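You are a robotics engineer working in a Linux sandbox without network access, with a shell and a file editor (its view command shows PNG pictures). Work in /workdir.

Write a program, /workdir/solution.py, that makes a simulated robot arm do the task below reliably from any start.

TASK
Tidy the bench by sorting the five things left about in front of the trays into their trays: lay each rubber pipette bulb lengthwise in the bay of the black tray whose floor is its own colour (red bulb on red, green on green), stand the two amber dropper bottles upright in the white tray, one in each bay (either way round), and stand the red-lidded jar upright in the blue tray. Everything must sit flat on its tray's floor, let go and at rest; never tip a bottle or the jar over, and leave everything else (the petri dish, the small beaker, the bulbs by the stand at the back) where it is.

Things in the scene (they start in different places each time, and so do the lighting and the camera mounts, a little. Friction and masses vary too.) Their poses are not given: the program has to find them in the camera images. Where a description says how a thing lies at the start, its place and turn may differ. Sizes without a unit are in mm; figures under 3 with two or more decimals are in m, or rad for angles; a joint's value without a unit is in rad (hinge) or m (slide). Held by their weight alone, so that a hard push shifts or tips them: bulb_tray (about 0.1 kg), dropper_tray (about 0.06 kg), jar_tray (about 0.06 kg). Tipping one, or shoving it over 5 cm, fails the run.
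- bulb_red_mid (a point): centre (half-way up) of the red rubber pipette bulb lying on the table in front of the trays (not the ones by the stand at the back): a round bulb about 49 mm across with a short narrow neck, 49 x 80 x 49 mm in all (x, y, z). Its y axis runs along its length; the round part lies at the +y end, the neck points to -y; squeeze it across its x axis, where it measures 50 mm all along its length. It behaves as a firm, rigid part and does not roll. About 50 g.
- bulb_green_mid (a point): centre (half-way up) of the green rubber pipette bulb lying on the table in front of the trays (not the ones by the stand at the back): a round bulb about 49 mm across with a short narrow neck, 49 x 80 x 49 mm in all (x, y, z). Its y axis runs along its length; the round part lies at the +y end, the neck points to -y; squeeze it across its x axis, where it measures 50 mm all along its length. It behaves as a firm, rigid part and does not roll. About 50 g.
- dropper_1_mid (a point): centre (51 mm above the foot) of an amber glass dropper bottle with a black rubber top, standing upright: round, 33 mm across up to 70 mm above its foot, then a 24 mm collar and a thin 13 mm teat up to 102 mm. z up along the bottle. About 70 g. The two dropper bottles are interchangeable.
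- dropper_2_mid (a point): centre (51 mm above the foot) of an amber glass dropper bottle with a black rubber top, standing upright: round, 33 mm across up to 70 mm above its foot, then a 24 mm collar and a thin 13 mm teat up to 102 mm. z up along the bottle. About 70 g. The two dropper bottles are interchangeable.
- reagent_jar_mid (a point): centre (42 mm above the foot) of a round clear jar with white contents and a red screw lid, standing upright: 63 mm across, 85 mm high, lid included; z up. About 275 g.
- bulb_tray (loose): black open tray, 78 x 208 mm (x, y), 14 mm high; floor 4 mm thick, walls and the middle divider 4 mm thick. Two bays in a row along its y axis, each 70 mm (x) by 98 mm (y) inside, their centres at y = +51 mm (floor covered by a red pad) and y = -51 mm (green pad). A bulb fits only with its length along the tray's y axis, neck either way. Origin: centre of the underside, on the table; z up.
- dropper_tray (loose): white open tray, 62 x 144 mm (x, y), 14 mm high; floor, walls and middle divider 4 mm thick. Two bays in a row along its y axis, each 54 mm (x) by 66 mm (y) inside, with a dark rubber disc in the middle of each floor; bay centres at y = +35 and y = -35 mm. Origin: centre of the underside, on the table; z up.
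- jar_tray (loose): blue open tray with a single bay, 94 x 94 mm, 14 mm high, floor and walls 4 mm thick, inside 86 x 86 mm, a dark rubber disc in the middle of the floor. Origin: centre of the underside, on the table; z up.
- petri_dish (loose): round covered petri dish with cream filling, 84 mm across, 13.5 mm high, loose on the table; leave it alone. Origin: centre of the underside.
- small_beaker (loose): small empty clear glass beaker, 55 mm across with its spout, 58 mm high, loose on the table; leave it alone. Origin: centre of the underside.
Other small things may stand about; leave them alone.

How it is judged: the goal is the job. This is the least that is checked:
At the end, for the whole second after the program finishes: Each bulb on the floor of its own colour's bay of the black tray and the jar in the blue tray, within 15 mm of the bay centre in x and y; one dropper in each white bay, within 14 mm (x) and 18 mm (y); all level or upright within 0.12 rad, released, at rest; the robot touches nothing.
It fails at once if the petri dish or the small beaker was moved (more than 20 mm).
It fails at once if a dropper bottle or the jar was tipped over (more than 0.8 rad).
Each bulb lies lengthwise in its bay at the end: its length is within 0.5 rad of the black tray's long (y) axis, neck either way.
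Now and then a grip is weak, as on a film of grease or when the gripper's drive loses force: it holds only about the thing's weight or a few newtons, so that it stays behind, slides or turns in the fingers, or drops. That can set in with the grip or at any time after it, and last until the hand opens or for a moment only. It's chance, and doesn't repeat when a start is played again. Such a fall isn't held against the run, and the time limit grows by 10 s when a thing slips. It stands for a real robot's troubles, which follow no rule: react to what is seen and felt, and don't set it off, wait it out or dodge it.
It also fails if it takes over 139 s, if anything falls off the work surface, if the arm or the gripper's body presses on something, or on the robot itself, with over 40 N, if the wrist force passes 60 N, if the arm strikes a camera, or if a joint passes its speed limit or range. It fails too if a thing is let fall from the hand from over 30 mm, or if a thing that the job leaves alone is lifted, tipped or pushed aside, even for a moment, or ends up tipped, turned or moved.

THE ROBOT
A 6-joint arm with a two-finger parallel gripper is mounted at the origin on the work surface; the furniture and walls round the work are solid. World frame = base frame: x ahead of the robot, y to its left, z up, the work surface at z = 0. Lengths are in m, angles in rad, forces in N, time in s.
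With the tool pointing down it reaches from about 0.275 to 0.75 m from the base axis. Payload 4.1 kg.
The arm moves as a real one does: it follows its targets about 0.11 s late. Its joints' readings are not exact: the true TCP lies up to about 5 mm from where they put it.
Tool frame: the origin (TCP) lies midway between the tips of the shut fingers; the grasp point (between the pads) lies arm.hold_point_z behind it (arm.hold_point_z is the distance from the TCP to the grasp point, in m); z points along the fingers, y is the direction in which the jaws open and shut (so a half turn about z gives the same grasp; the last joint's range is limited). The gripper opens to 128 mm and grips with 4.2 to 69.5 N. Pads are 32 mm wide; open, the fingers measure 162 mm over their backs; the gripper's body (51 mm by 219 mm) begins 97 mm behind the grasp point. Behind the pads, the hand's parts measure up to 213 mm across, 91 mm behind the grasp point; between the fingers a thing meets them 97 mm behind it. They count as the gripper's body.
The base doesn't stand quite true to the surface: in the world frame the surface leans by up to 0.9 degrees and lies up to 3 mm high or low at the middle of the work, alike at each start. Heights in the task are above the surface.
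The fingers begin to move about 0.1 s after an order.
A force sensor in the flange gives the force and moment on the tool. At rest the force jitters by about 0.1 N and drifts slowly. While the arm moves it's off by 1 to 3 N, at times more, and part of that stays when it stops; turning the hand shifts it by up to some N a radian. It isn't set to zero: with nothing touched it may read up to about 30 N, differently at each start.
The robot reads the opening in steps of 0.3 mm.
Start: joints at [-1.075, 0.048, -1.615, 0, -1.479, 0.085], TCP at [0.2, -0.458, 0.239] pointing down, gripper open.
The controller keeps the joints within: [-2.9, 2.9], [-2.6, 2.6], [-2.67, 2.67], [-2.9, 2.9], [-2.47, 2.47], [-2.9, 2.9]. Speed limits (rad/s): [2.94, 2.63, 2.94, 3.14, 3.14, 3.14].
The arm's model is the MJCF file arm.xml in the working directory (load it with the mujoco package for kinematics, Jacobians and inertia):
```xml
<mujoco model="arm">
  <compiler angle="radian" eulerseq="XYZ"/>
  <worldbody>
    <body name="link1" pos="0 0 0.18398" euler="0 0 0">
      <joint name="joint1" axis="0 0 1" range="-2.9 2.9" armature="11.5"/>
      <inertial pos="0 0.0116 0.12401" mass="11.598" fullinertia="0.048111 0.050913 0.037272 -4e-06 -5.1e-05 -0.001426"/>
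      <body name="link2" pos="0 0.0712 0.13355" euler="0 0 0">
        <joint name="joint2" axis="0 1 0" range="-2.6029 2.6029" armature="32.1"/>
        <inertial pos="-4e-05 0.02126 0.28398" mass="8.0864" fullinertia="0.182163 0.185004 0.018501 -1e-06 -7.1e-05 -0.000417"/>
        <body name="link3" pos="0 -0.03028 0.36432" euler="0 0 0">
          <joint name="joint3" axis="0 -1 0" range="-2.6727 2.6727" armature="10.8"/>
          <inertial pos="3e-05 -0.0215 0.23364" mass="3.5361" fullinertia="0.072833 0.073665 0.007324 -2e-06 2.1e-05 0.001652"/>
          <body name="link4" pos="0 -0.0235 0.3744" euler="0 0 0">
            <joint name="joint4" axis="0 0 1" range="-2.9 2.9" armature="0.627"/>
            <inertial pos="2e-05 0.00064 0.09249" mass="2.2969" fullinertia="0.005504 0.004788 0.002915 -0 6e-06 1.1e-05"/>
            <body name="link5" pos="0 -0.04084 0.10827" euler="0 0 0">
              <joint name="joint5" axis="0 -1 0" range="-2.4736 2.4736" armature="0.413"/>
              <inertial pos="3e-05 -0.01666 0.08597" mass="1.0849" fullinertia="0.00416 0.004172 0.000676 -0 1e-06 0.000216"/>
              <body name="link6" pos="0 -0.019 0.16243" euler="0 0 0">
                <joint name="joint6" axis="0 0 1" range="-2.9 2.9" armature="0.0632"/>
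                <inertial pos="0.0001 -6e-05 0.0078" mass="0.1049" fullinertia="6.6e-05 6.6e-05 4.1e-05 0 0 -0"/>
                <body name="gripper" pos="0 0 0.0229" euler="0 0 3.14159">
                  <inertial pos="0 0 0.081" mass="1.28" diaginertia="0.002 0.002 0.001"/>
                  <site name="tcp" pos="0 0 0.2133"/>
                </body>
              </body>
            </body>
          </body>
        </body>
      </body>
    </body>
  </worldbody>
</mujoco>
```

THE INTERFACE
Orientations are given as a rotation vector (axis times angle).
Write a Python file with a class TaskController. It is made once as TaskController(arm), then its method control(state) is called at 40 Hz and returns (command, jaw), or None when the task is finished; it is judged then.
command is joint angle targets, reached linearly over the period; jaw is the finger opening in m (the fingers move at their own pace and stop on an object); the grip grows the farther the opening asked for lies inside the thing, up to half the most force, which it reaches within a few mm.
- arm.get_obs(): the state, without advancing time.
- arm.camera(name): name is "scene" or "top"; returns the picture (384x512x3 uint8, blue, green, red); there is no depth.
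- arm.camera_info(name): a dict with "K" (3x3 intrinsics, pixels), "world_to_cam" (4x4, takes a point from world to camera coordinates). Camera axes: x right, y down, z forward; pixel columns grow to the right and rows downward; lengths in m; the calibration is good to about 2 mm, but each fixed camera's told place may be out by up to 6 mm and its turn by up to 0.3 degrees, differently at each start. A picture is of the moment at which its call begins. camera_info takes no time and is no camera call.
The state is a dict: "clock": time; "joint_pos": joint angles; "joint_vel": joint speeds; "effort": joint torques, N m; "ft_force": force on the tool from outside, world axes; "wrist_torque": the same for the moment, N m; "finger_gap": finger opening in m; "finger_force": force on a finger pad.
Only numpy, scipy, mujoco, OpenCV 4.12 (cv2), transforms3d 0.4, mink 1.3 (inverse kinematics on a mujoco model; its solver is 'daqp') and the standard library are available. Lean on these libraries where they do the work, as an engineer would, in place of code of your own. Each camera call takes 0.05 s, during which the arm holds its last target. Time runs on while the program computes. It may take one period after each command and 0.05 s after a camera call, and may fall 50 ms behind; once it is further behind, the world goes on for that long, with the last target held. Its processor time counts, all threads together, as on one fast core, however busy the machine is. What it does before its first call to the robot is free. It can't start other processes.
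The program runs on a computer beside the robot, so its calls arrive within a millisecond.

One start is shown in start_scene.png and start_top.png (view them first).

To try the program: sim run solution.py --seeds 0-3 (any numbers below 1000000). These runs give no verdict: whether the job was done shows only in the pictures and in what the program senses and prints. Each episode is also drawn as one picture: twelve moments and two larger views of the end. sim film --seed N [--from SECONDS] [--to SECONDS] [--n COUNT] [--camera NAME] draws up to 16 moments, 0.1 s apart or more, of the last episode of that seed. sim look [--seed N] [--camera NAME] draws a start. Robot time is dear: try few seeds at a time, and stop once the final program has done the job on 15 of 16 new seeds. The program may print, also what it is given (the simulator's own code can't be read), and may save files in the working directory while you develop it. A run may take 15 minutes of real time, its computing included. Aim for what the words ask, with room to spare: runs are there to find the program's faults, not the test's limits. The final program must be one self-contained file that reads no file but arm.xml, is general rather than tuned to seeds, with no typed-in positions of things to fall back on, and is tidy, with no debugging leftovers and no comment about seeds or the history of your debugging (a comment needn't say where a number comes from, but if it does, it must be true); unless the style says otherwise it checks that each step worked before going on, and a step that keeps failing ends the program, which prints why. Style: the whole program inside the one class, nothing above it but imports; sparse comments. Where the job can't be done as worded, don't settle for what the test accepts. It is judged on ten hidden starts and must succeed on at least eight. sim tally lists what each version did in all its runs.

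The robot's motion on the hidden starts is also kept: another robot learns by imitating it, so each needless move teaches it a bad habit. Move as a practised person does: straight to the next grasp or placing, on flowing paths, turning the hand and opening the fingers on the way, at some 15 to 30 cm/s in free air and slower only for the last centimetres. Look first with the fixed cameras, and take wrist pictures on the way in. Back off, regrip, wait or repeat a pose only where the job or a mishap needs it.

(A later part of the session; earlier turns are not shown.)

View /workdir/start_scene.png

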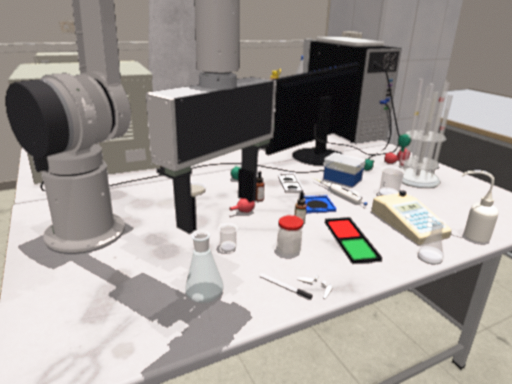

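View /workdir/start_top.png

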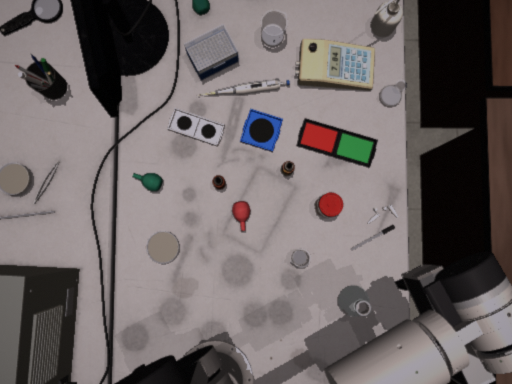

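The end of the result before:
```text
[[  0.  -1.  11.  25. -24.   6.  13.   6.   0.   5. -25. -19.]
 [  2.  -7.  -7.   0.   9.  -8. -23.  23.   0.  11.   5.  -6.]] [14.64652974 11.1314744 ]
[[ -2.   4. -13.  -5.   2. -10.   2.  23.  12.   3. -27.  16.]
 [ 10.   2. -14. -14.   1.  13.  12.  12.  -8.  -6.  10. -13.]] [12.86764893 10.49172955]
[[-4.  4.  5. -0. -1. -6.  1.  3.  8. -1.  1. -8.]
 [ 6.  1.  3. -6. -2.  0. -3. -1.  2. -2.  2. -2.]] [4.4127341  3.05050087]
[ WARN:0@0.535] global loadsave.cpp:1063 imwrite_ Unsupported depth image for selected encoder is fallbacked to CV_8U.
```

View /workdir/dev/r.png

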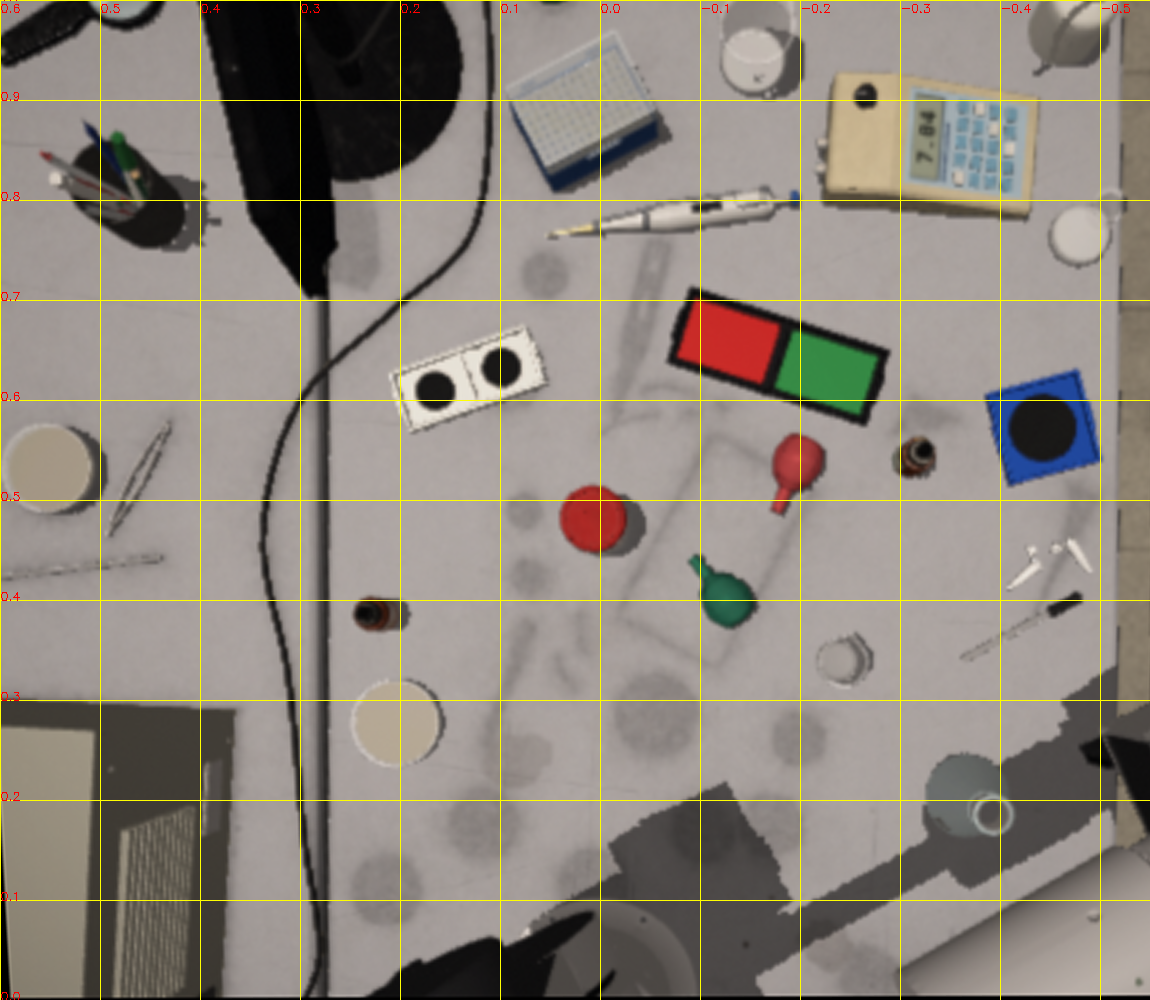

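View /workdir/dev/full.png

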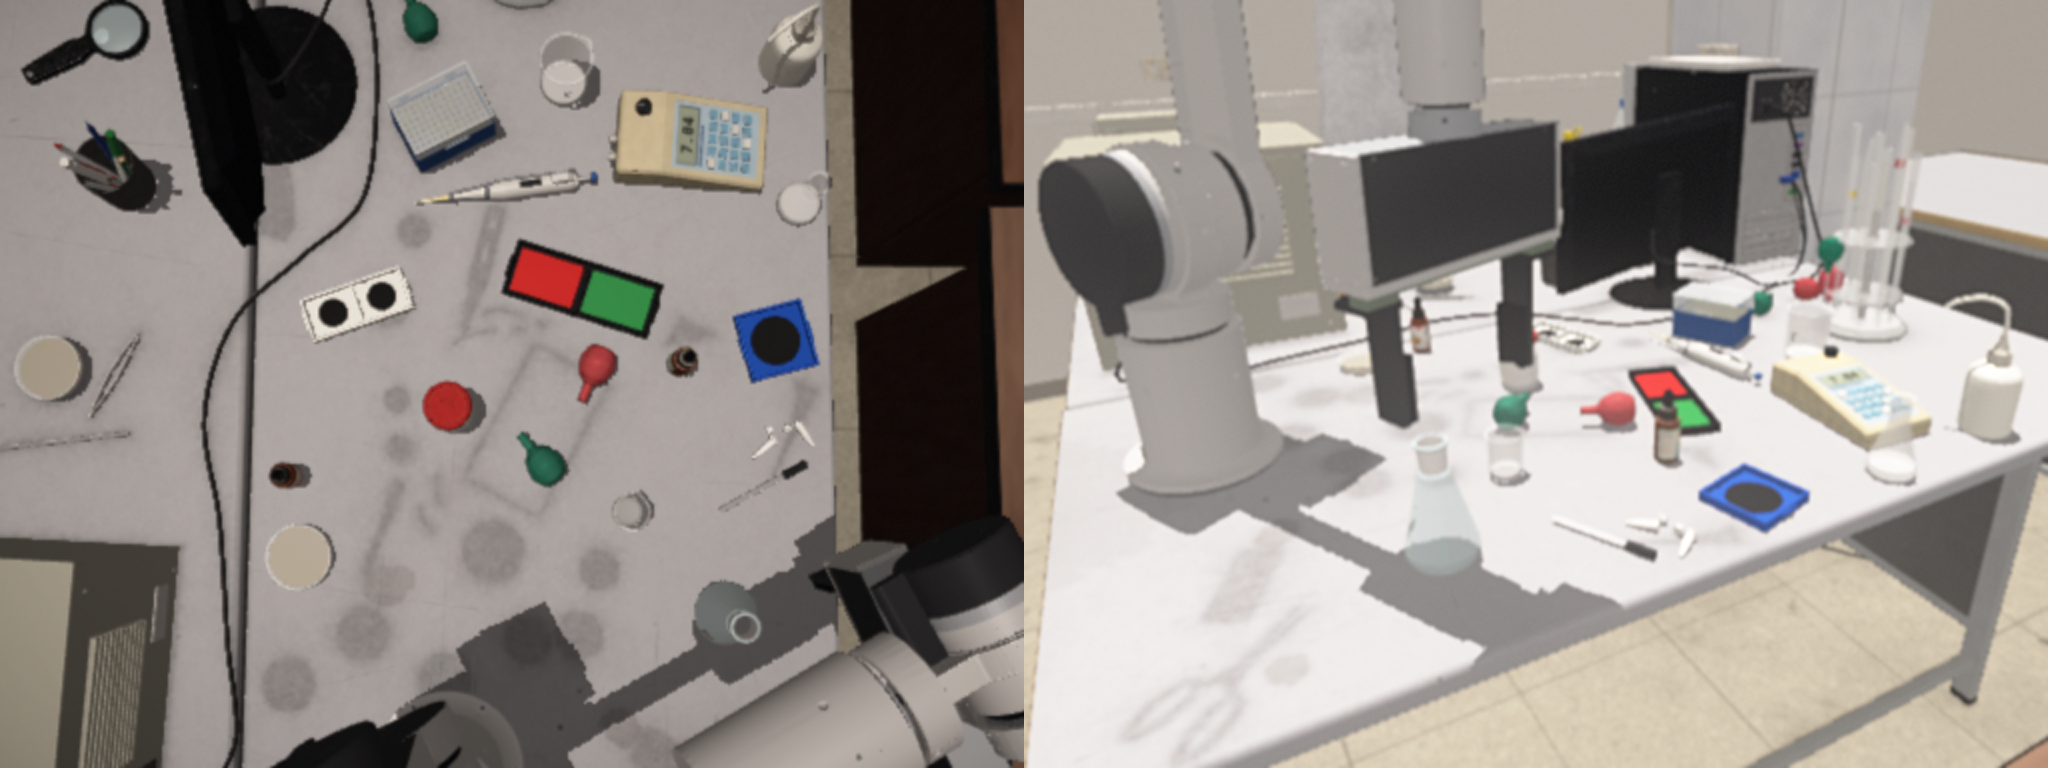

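```bash
cd /workdir; cat > dev/probe.py <<'E'
import numpy as np, pickle, mujoco, mink, time
class TaskController:
    def __init__(s, arm):
        s.arm=arm; s.m=mujoco.MjModel.from_xml_path('arm.xml'); s.c=mink.Configuration(s.m); s.t=mink.FrameTask('tcp','site',1,.3)
        s.q=arm.get_obs()['joint_pos']; s.c.update(s.q); T=s.c.get_transform_frame_to_world('tcp','site').as_matrix(); print(T)
        s.p=np.r_[T[:3,3],np.arctan2(T[1,1],T[0,1])]; print(s.p); s.j=.128; s.g=s.run(); s.log=[]; s.sh=[]
    def ik(s,p):
        c,n=np.cos(p[3]),np.sin(p[3]);T=np.eye(4);T[:3,:3]=[[-n,c,0],[c,n,0],[0,0,-1]];T[:3,3]=p[:3]
        s.t.set_target(mink.SE3.from_matrix(T))
        for i in range(3): s.c.integrate_inplace(mink.solve_ik(s.c,[s.t],1,'daqp',1e-8),1)
        s.p=np.array(p); return s.c.q.copy(),s.j
    def mv(s,p,T):
        a=s.p.copy();n=int(T*40)
        for i in range(1,n+1):
            u=i/n; yield s.ik(a+(np.array(p)-a)*u**3*(10-15*u+6*u*u))
    def w(s,n):
        for i in range(n): yield s.ik(s.p)
    def shot(s):
        s.sh.append({'obs':s.arm.get_obs(),**{n:s.arm.camera(n) for n in('top','scene')},**{n+'_i':s.arm.camera_info(n) for n in('top','scene')}})
    def run(s):
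        s.shot()
        for p in [(.42,-.33,.13,0),(.45,-.1,.13,.8),(.42,.15,.13,-.5),(.6,.05,.13,0),(.58,-.35,.13,-.8)]:
            yield from s.mv(p,1.6); yield from s.w(15); s.shot()
        for x,y,yaw in [(.48,-.385,0),(.3,-.03,0),(.52,.13,0),(.63,-.015,0)]:
            s.j=0.0
            yield from s.mv((x,y,.13,yaw),1.8); yield from s.mv((x,y,.015,yaw),1); yield from s.w(8)
            f=s.st['ft_force'][2]
            while s.st['ft_force'][2]-f<4 and s.p[2]>-.015: yield s.ik(s.p-[0,0,.0003,0])
            print(s.st['clock'],s.p); yield from s.mv(s.p+[0,0,.008,0],.3); s.j=.05; yield from s.w(25); s.shot(); yield from s.mv((x,y,.13,yaw),.8)
        pickle.dump((s.log,s.sh),open('/workdir/dev/probe.pkl','wb'))
    def control(s,st):
        s.st=st; r=next(s.g,None)
        if r: s.log.append((st,s.p.copy(),r))
        return r
E
python - <<'E'
import mujoco,numpy as np
m=mujoco.MjModel.from_xml_path('/workdir/arm.xml');d=mujoco.MjData(m);d.qpos[:]=[-1.075, 0.048, -1.615, 0, -1.479, 0.085];mujoco.mj_forward(m,d);print(d.site_xpos,d.site_xmat.reshape(3,3))
E
```

```text
[[ 0.19957295 -0.45816193  0.2383595 ]] [[ 3.99341923e-01 -9.16802046e-01 -1.93787816e-04]
 [-9.16801976e-01 -3.99341968e-01  3.58297880e-04]
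 [-4.05875838e-04  3.45816883e-05 -9.99999917e-01]]
```

```bash
cd /workdir; sed -i 's/s.p=np.r_\[T\[:3,3\],np.arctan2(T\[1,1\],T\[0,1\])\]/s.p=np.r_[T[:3,3],np.arctan2(T[1,1],T[0,1])+np.pi]/; s/c,n=np.cos(p\[3\]),np.sin(p\[3\])/c,n=-np.cos(p[3]),-np.sin(p[3])/' dev/probe.py; sim run dev/probe.py --seeds 1; cd dev; cat > v3.py <<'E'
import pickle,cv2,numpy as np,mujoco
L,S=pickle.load(open('probe.pkl','rb'))
m=mujoco.MjModel.from_xml_path('../arm.xml');d=mujoco.MjData(m)
def fk(q): d.qpos[:]=q;mujoco.mj_kinematics(m,d);return d.site_xpos[0].copy()
for n in('top','scene'):
  cv2.imwrite(n+'_p.png',np.vstack([np.hstack([cv2.resize(S[1+r*3+c][n],None,fx=1.3,fy=1.3,interpolation=2) for c in range(3)]) for r in range(3)]))
for i,(st,p,r) in enumerate(L):
  if (p[2]<.008 and i%2==0 and i<800) or 420<i<480 and i%3==0: print(round(st['clock'],3),p[2].round(4),fk(st['joint_pos']).round(4),st['ft_force'].round(2),r[1],round(st['finger_gap'],4),round(st['finger_force'],1))
E
python v3.py
```

View /workdir/dev/top_p.png

View /workdir/dev/scene_p.png

```text
seed 1: ran (36.05 s)
  peaks (forces smoothed over 0.04 s; joint_speed as a share of its limit): {'wrist_N': 38.31, 'joint_speed': 0.69}
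  printed:
    [[ 3.99338023e-01 -9.16803644e-01 -4.70847729e-04  1.99434881e-01]
     [-9.16803050e-01 -3.99338301e-01  1.04359273e-03 -4.57936466e-01]
     [-1.14479715e-03  1.49283752e-05 -9.99999345e-01  2.37969900e-01]
     [ 0.00000000e+00  0.00000000e+00  0.00000000e+00  1.00000000e+00]]
    [ 0.19943488 -0.45793647  0.2379699   0.41079499]
    14.725 [ 4.80000000e-01 -3.85000000e-01  3.36102673e-18  0.00000000e+00]
    20.975 [ 0.3    -0.03   -0.0021  0.    ]
    27.0 [0.52   0.13   0.0006 0.    ]
    32.925 [ 0.63   -0.015   0.0018  0.    ]
seed 1 drawn, picture: /workdir/pics/film_13_1.png
1 run
11.175 0.13 [ 0.559  -0.3571  0.1295] [-2.78 -6.07 -1.74] 0.0 0.01 0.0
11.25 0.13 [ 0.5524 -0.3594  0.1295] [-1.1  -5.48 -1.99] 0.0 0.002 0.0
11.325 0.13 [ 0.5452 -0.3618  0.1296] [-2.37 -4.18 -2.49] 0.0 0.0005 0.0
11.4 0.13 [ 0.5376 -0.3645  0.1296] [-1.21 -6.79 -4.08] 0.0 0.0005 0.0
11.475 0.13 [ 0.5297 -0.3672  0.1297] [-0.7  -7.06 -4.01] 0.0 0.0005 0.0
11.55 0.13 [ 0.5219 -0.3699  0.1298] [-1.65 -6.91 -1.15] 0.0 0.0005 0.0
11.625 0.13 [ 0.5143 -0.3726  0.1299] [-1.54 -7.28 -2.78] 0.0 0.0005 0.0
11.7 0.13 [ 0.5071 -0.3751  0.13  ] [-1.98 -6.29 -3.95] 0.0 0.0005 0.0
11.775 0.13 [ 0.5005 -0.3774  0.1301] [-1.22 -6.53 -2.72] 0.0 0.0005 0.0
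11.85 0.13 [ 0.4946 -0.3794  0.1301] [-1.67 -6.56 -0.98] 0.0 0.0005 0.0
11.925 0.13 [ 0.4897 -0.3812  0.1302] [-0.15 -6.56 -1.59] 0.0 0.0005 0.0
12.0 0.13 [ 0.4858 -0.3826  0.1302] [ 0.55 -7.47 -3.24] 0.0 0.0005 0.0
12.075 0.13 [ 0.4828 -0.3836  0.1302] [ 0.34 -5.88 -3.32] 0.0 0.0005 0.0
12.15 0.13 [ 0.4809 -0.3843  0.1302] [-0.24 -6.21 -2.99] 0.0 0.0005 0.0
12.225 0.13 [ 0.4801 -0.3848  0.1302] [-0.68 -5.67 -1.81] 0.0 0.0005 0.0
12.3 0.1299 [ 0.4799 -0.3849  0.1301] [-0.34 -5.81 -1.96] 0.0 0.0005 0.0
12.375 0.1282 [ 0.48   -0.385   0.1301] [-0.47 -6.36 -2.38] 0.0 0.0005 0.0
12.45 0.1233 [ 0.4804 -0.3853  0.13  ] [-0.43 -6.21 -1.3 ] 0.0 0.0005 0.0
12.525 0.1149 [ 0.4811 -0.3858  0.1281] [-0.73 -6.06 -0.46] 0.0 0.0005 0.0
14.05 0.0078 [ 0.4799 -0.385   0.0092] [-0.15 -6.36 -1.99] 0.0 0.0005 0.0
14.1 0.0072 [ 0.48   -0.385   0.0086] [-0.68 -5.87 -2.16] 0.0 0.0005 0.0
14.15 0.0066 [ 0.4801 -0.385   0.0081] [ 0.1  -6.19 -2.13] 0.0 0.0005 0.0
14.2 0.006 [ 0.4801 -0.3851  0.0076] [ 0.19 -5.94 -1.86] 0.0 0.0005 0.0
14.25 0.0054 [ 0.4801 -0.3851  0.007 ] [-0.18 -6.31 -1.51] 0.0 0.0005 0.0
14.3 0.0048 [ 0.4801 -0.3851  0.0064] [-0.54 -6.25 -2.37] 0.0 0.0005 0.0
14.35 0.0042 [ 0.4801 -0.385   0.0058] [-0.62 -6.46 -1.99] 0.0 0.0005 0.0
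14.4 0.0036 [ 0.4801 -0.385   0.0052] [-0.89 -6.16 -2.13] 0.0 0.0005 0.0
14.45 0.003 [ 0.48   -0.385   0.0045] [-1.42 -5.79 -2.75] 0.0 0.0005 0.0
14.5 0.0024 [ 0.48   -0.385   0.0039] [-1.02 -5.55 -3.18] 0.0 0.0005 0.0
14.55 0.0018 [ 0.48   -0.385   0.0033] [-0.69 -5.83 -2.65] 0.0 0.0005 0.0
14.6 0.0012 [ 0.48   -0.385   0.0027] [ 0.03 -5.65 -2.76] 0.0 0.0005 0.0
14.65 0.0006 [ 0.48   -0.385   0.0021] [-0.32 -6.25 -2.14] 0.0 0.0005 0.0
14.7 0.0 [ 0.48   -0.385   0.0015] [ 0.2  -5.97 -2.07] 0.0 0.0005 0.2
14.75 0.0003 [ 0.48   -0.385   0.0013] [-4.65 -1.19 24.56] 0.0 0.0005 13.3
14.8 0.0017 [ 0.48   -0.385   0.0014] [-5.91 -0.49 21.53] 0.0 0.0005 11.9
14.85 0.004 [ 0.48   -0.385   0.0014] [-4.85 -1.44 19.69] 0.0 0.0005 10.9
14.9 0.0063 [ 0.48   -0.385   0.0015] [-1.09 -4.97  3.22] 0.0 0.0005 2.8
14.95 0.0077 [ 0.4798 -0.3849  0.0019] [-0.22 -6.78 -2.63] 0.0 0.0005 0.0
20.15 0.0075 [ 0.3    -0.0299  0.009 ] [-0.75 -6.18 -2.51] 0.0 0.0005 0.0
20.2 0.0069 [ 0.3001 -0.0299  0.0084] [-0.56 -5.73 -1.81] 0.0 0.0005 0.0
20.25 0.0063 [ 0.3001 -0.0299  0.0079] [-0.35 -6.29 -2.55] 0.0 0.0005 0.0
20.3 0.0057 [ 0.3001 -0.0299  0.0073] [-0.64 -6.4  -3.16] 0.0 0.0005 0.0
20.35 0.0051 [ 0.3001 -0.0299  0.0067] [-0.27 -6.22 -2.88] 0.0 0.0005 0.0
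20.4 0.0045 [ 0.3001 -0.03    0.0061] [-0.55 -6.3  -2.93] 0.0 0.0005 0.0
20.45 0.0039 [ 0.3    -0.03    0.0054] [ 0.33 -6.11 -3.27] 0.0 0.0005 0.0
20.5 0.0033 [ 0.3    -0.03    0.0048] [-0.1  -6.38 -2.63] 0.0 0.0005 0.0
20.55 0.0027 [ 0.3    -0.03    0.0042] [-0.01 -6.68 -2.1 ] 0.0 0.0005 0.0
20.6 0.0021 [ 0.3    -0.03    0.0036] [-0.56 -6.8  -2.19] 0.0 0.0005 0.0
20.65 0.0015 [ 0.3   -0.03   0.003] [-0.21 -7.01 -2.1 ] 0.0 0.0005 0.0
```

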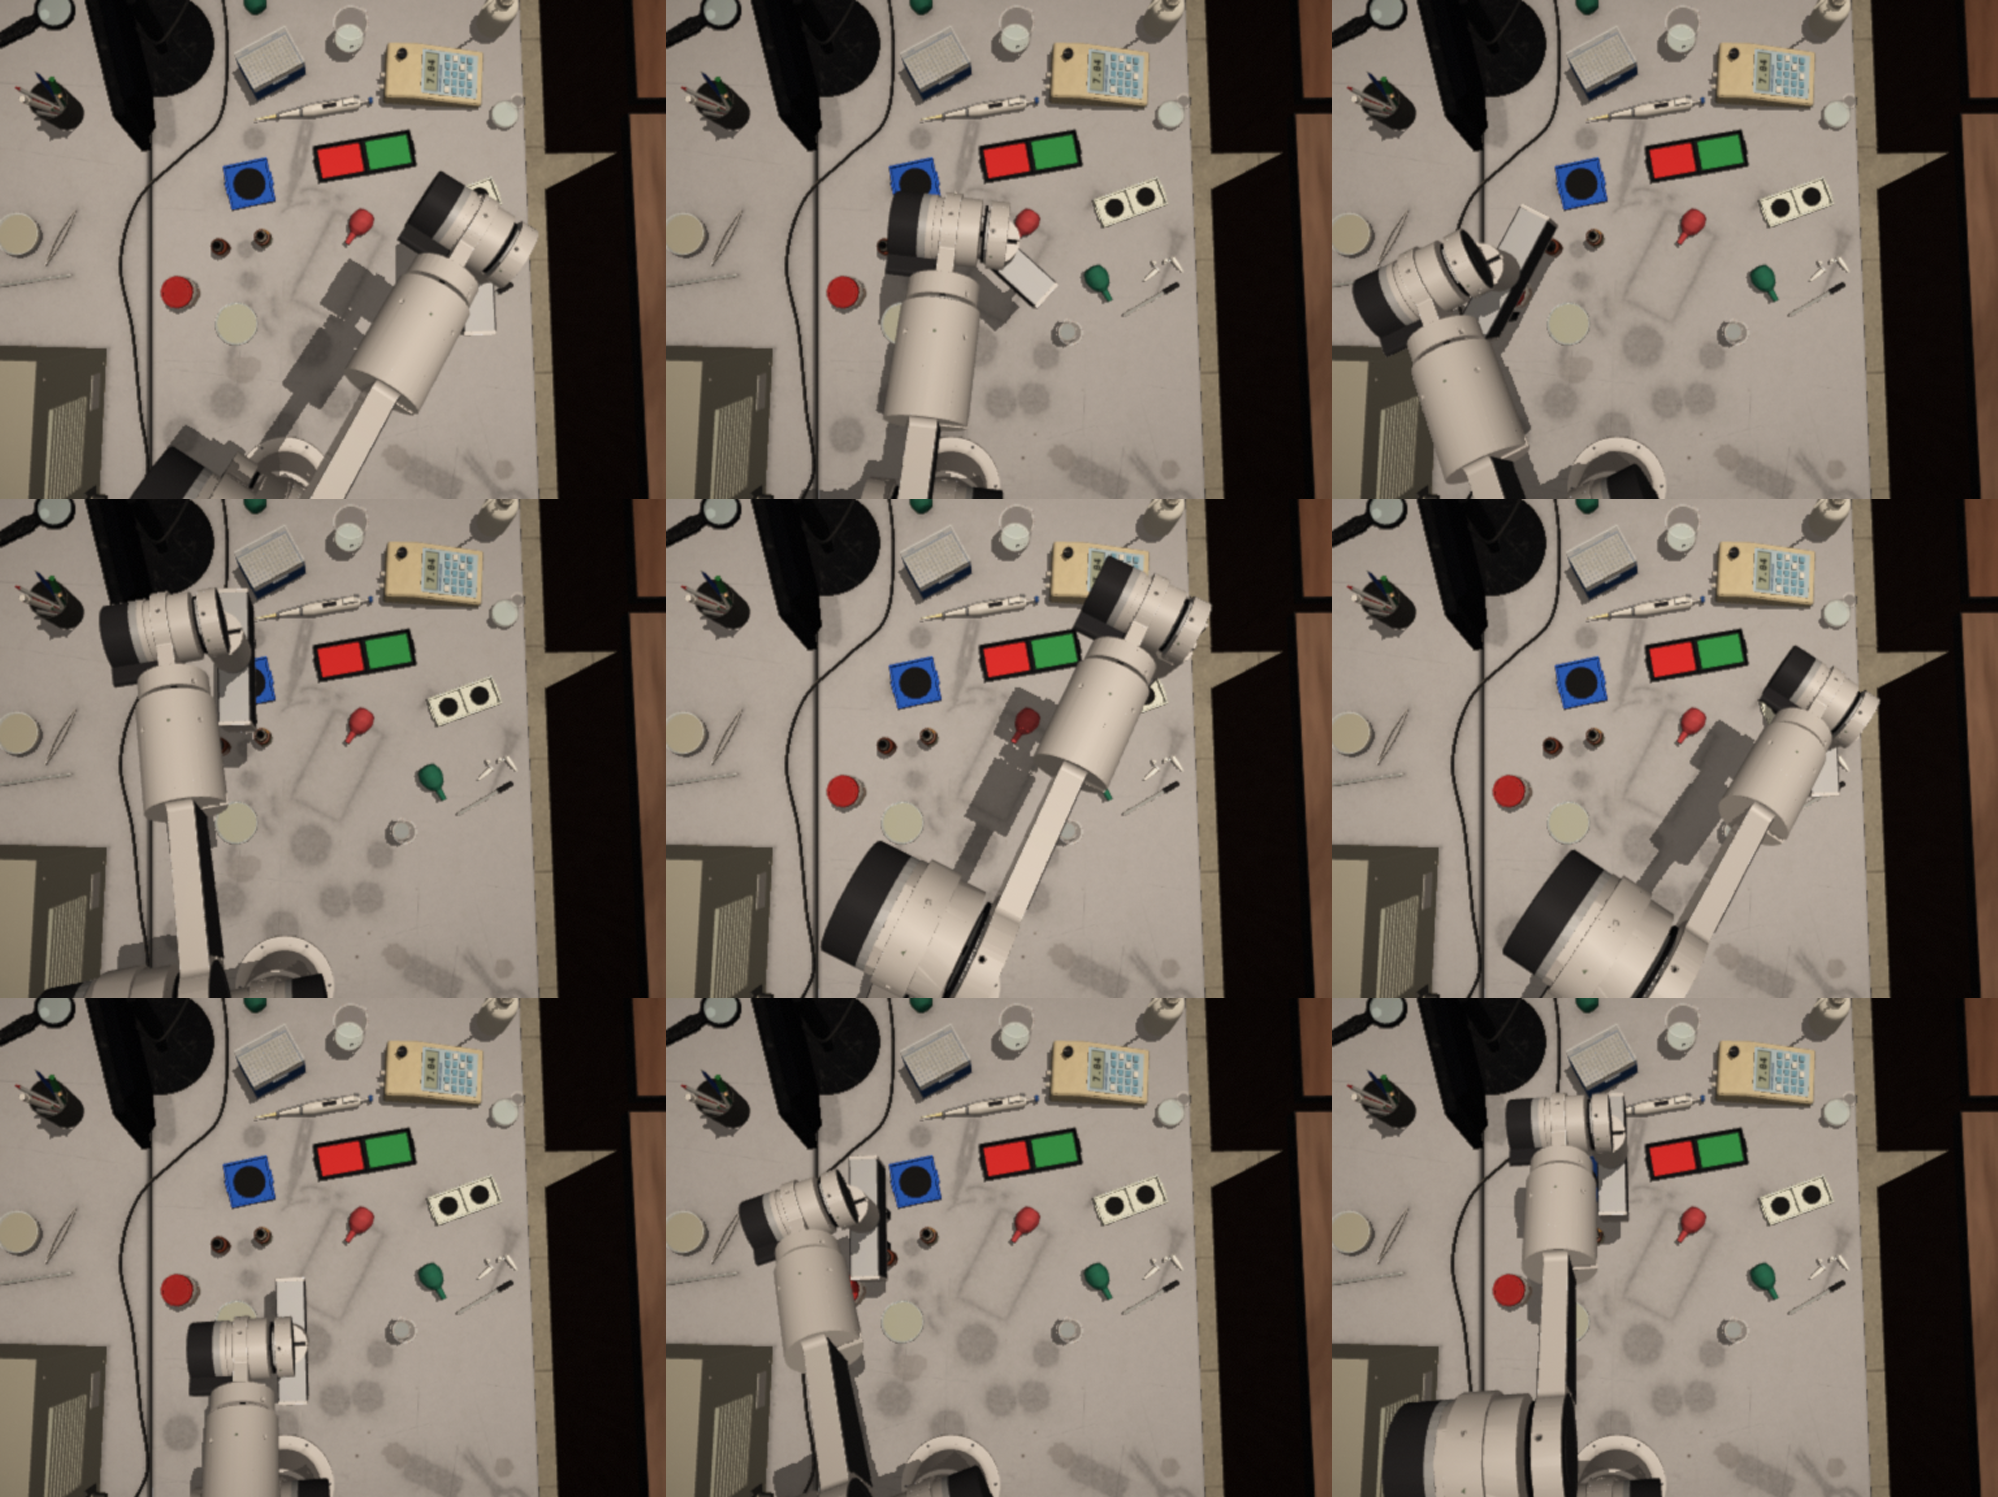

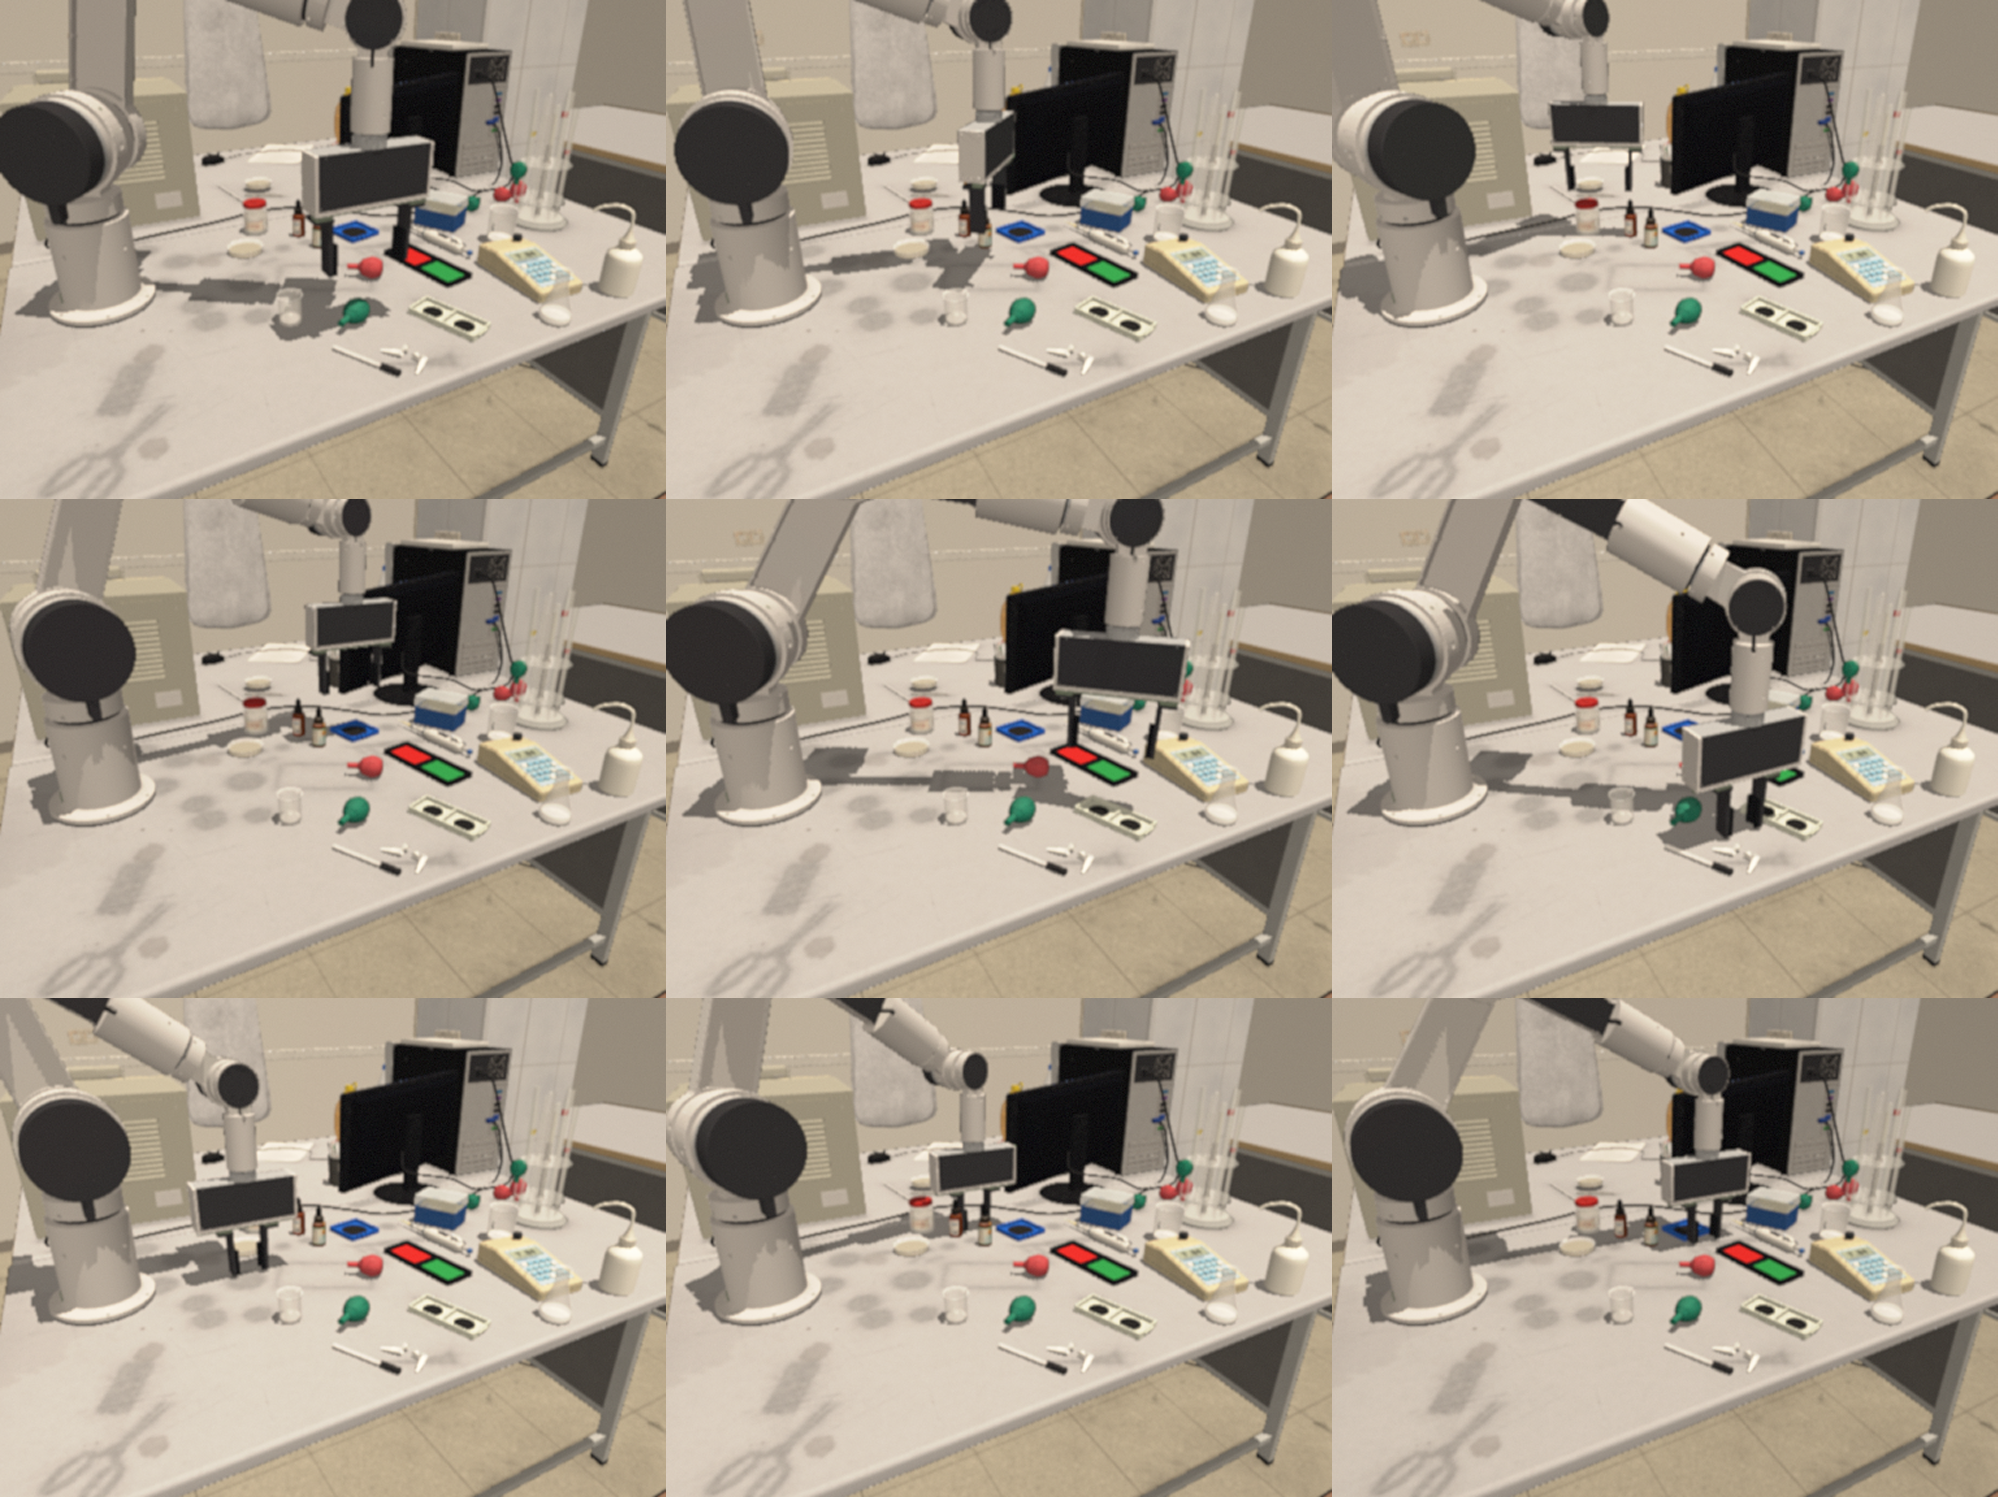

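```bash
cd /workdir/dev; cat > v4.py <<'E'
import pickle,cv2,numpy as np,mujoco
L,S=pickle.load(open('probe.pkl','rb'))
m=mujoco.MjModel.from_xml_path('../arm.xml');d=mujoco.MjData(m)
def fk(q):
    d.qpos[:]=q;mujoco.mj_kinematics(m,d);T=np.eye(4);T[:3,3]=d.site_xpos[0];T[:3,:3]=d.site_xmat.reshape(3,3);return T
o=[]
for s in S:
    i=s['top_i'];P=i['K']@i['world_to_cam'][:3]@fk(s['obs']['joint_pos'])
    r=.0004;A=np.array([[r,0,-.08],[0,r,-.16],[0,0,-.195],[0,0,1]])
    im=cv2.warpPerspective(s['top'],P@A,(400,800),flags=cv2.INTER_CUBIC|cv2.WARP_INVERSE_MAP)
    for x in(-1,1):
      for y in(-1,1): cv2.circle(im,(int(200+x*.0255/r),int(400+y*.1095/r)),2,(0,0,255),-1)
    o.append(im)
cv2.imwrite('h.png',np.vstack([np.hstack(o[:5]),np.hstack(o[5:])]))
o=[]
for s in [S[k] for k in(0,1,5,6)]:
    i=s['scene_i'];T=fk(s['obs']['joint_pos']);P=i['K']@i['world_to_cam'][:3]@T
    c=np.linalg.inv(i['world_to_cam']@T)[:3,3]
    r=.0004;A=np.array([[0,0,np.sign(c[0])*.0255],[r,0,-.16],[0,r,-.24],[0,0,1]])
    im=cv2.warpPerspective(s['scene'],P@A,(800,650),flags=cv2.INTER_CUBIC|cv2.WARP_INVERSE_MAP)
    for y in(-1,1):
      for z in(-.1085,-.195,0):cv2.circle(im,(int(400+y*.1095/r),int((z+.24)/r)),2,(0,0,255),-1)
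    o.append(im)
cv2.imwrite('h2.png',np.vstack([np.hstack(o[:2]),np.hstack(o[2:])]))
for st,p,r in L[405:450:2]+L[575:610:2]: print(round(st['clock'],3),r[1],round(st['finger_gap'],4))
E
python v4.py | tr '\n' ';'
```

View /workdir/dev/h.png

View /workdir/dev/h2.png

```text
10.725 0.0 0.105;10.775 0.0 0.0947;10.825 0.0 0.0842;10.875 0.0 0.0737;10.925 0.0 0.063;10.975 0.0 0.0525;11.025 0.0 0.0417;11.075 0.0 0.0312;11.125 0.0 0.0207;11.175 0.0 0.01;11.225 0.0 0.0036;11.275 0.0 0.0013;11.325 0.0 0.0005;11.375 0.0 0.0005;11.425 0.0 0.0005;11.475 0.0 0.0005;11.525 0.0 0.0005;11.575 0.0 0.0005;11.625 0.0 0.0005;11.675 0.0 0.0005;11.725 0.0 0.0005;11.775 0.0 0.0005;11.825 0.0 0.0005;14.975 0.0 0.0005;15.025 0.05 0.0005;15.075 0.05 0.0005;15.125 0.05 0.0005;15.175 0.05 0.0051;15.225 0.05 0.0136;15.275 0.05 0.0236;15.325 0.05 0.0338;15.375 0.05 0.0435;15.425 0.05 0.0476;15.475 0.05 0.0492;15.525 0.05 0.0497;15.575 0.05 0.0499;15.625 0.05 0.0499;15.775 0.05 0.0499;15.825 0.05 0.0499;15.875 0.05 0.0499;15.925 0.05 0.0499;
```

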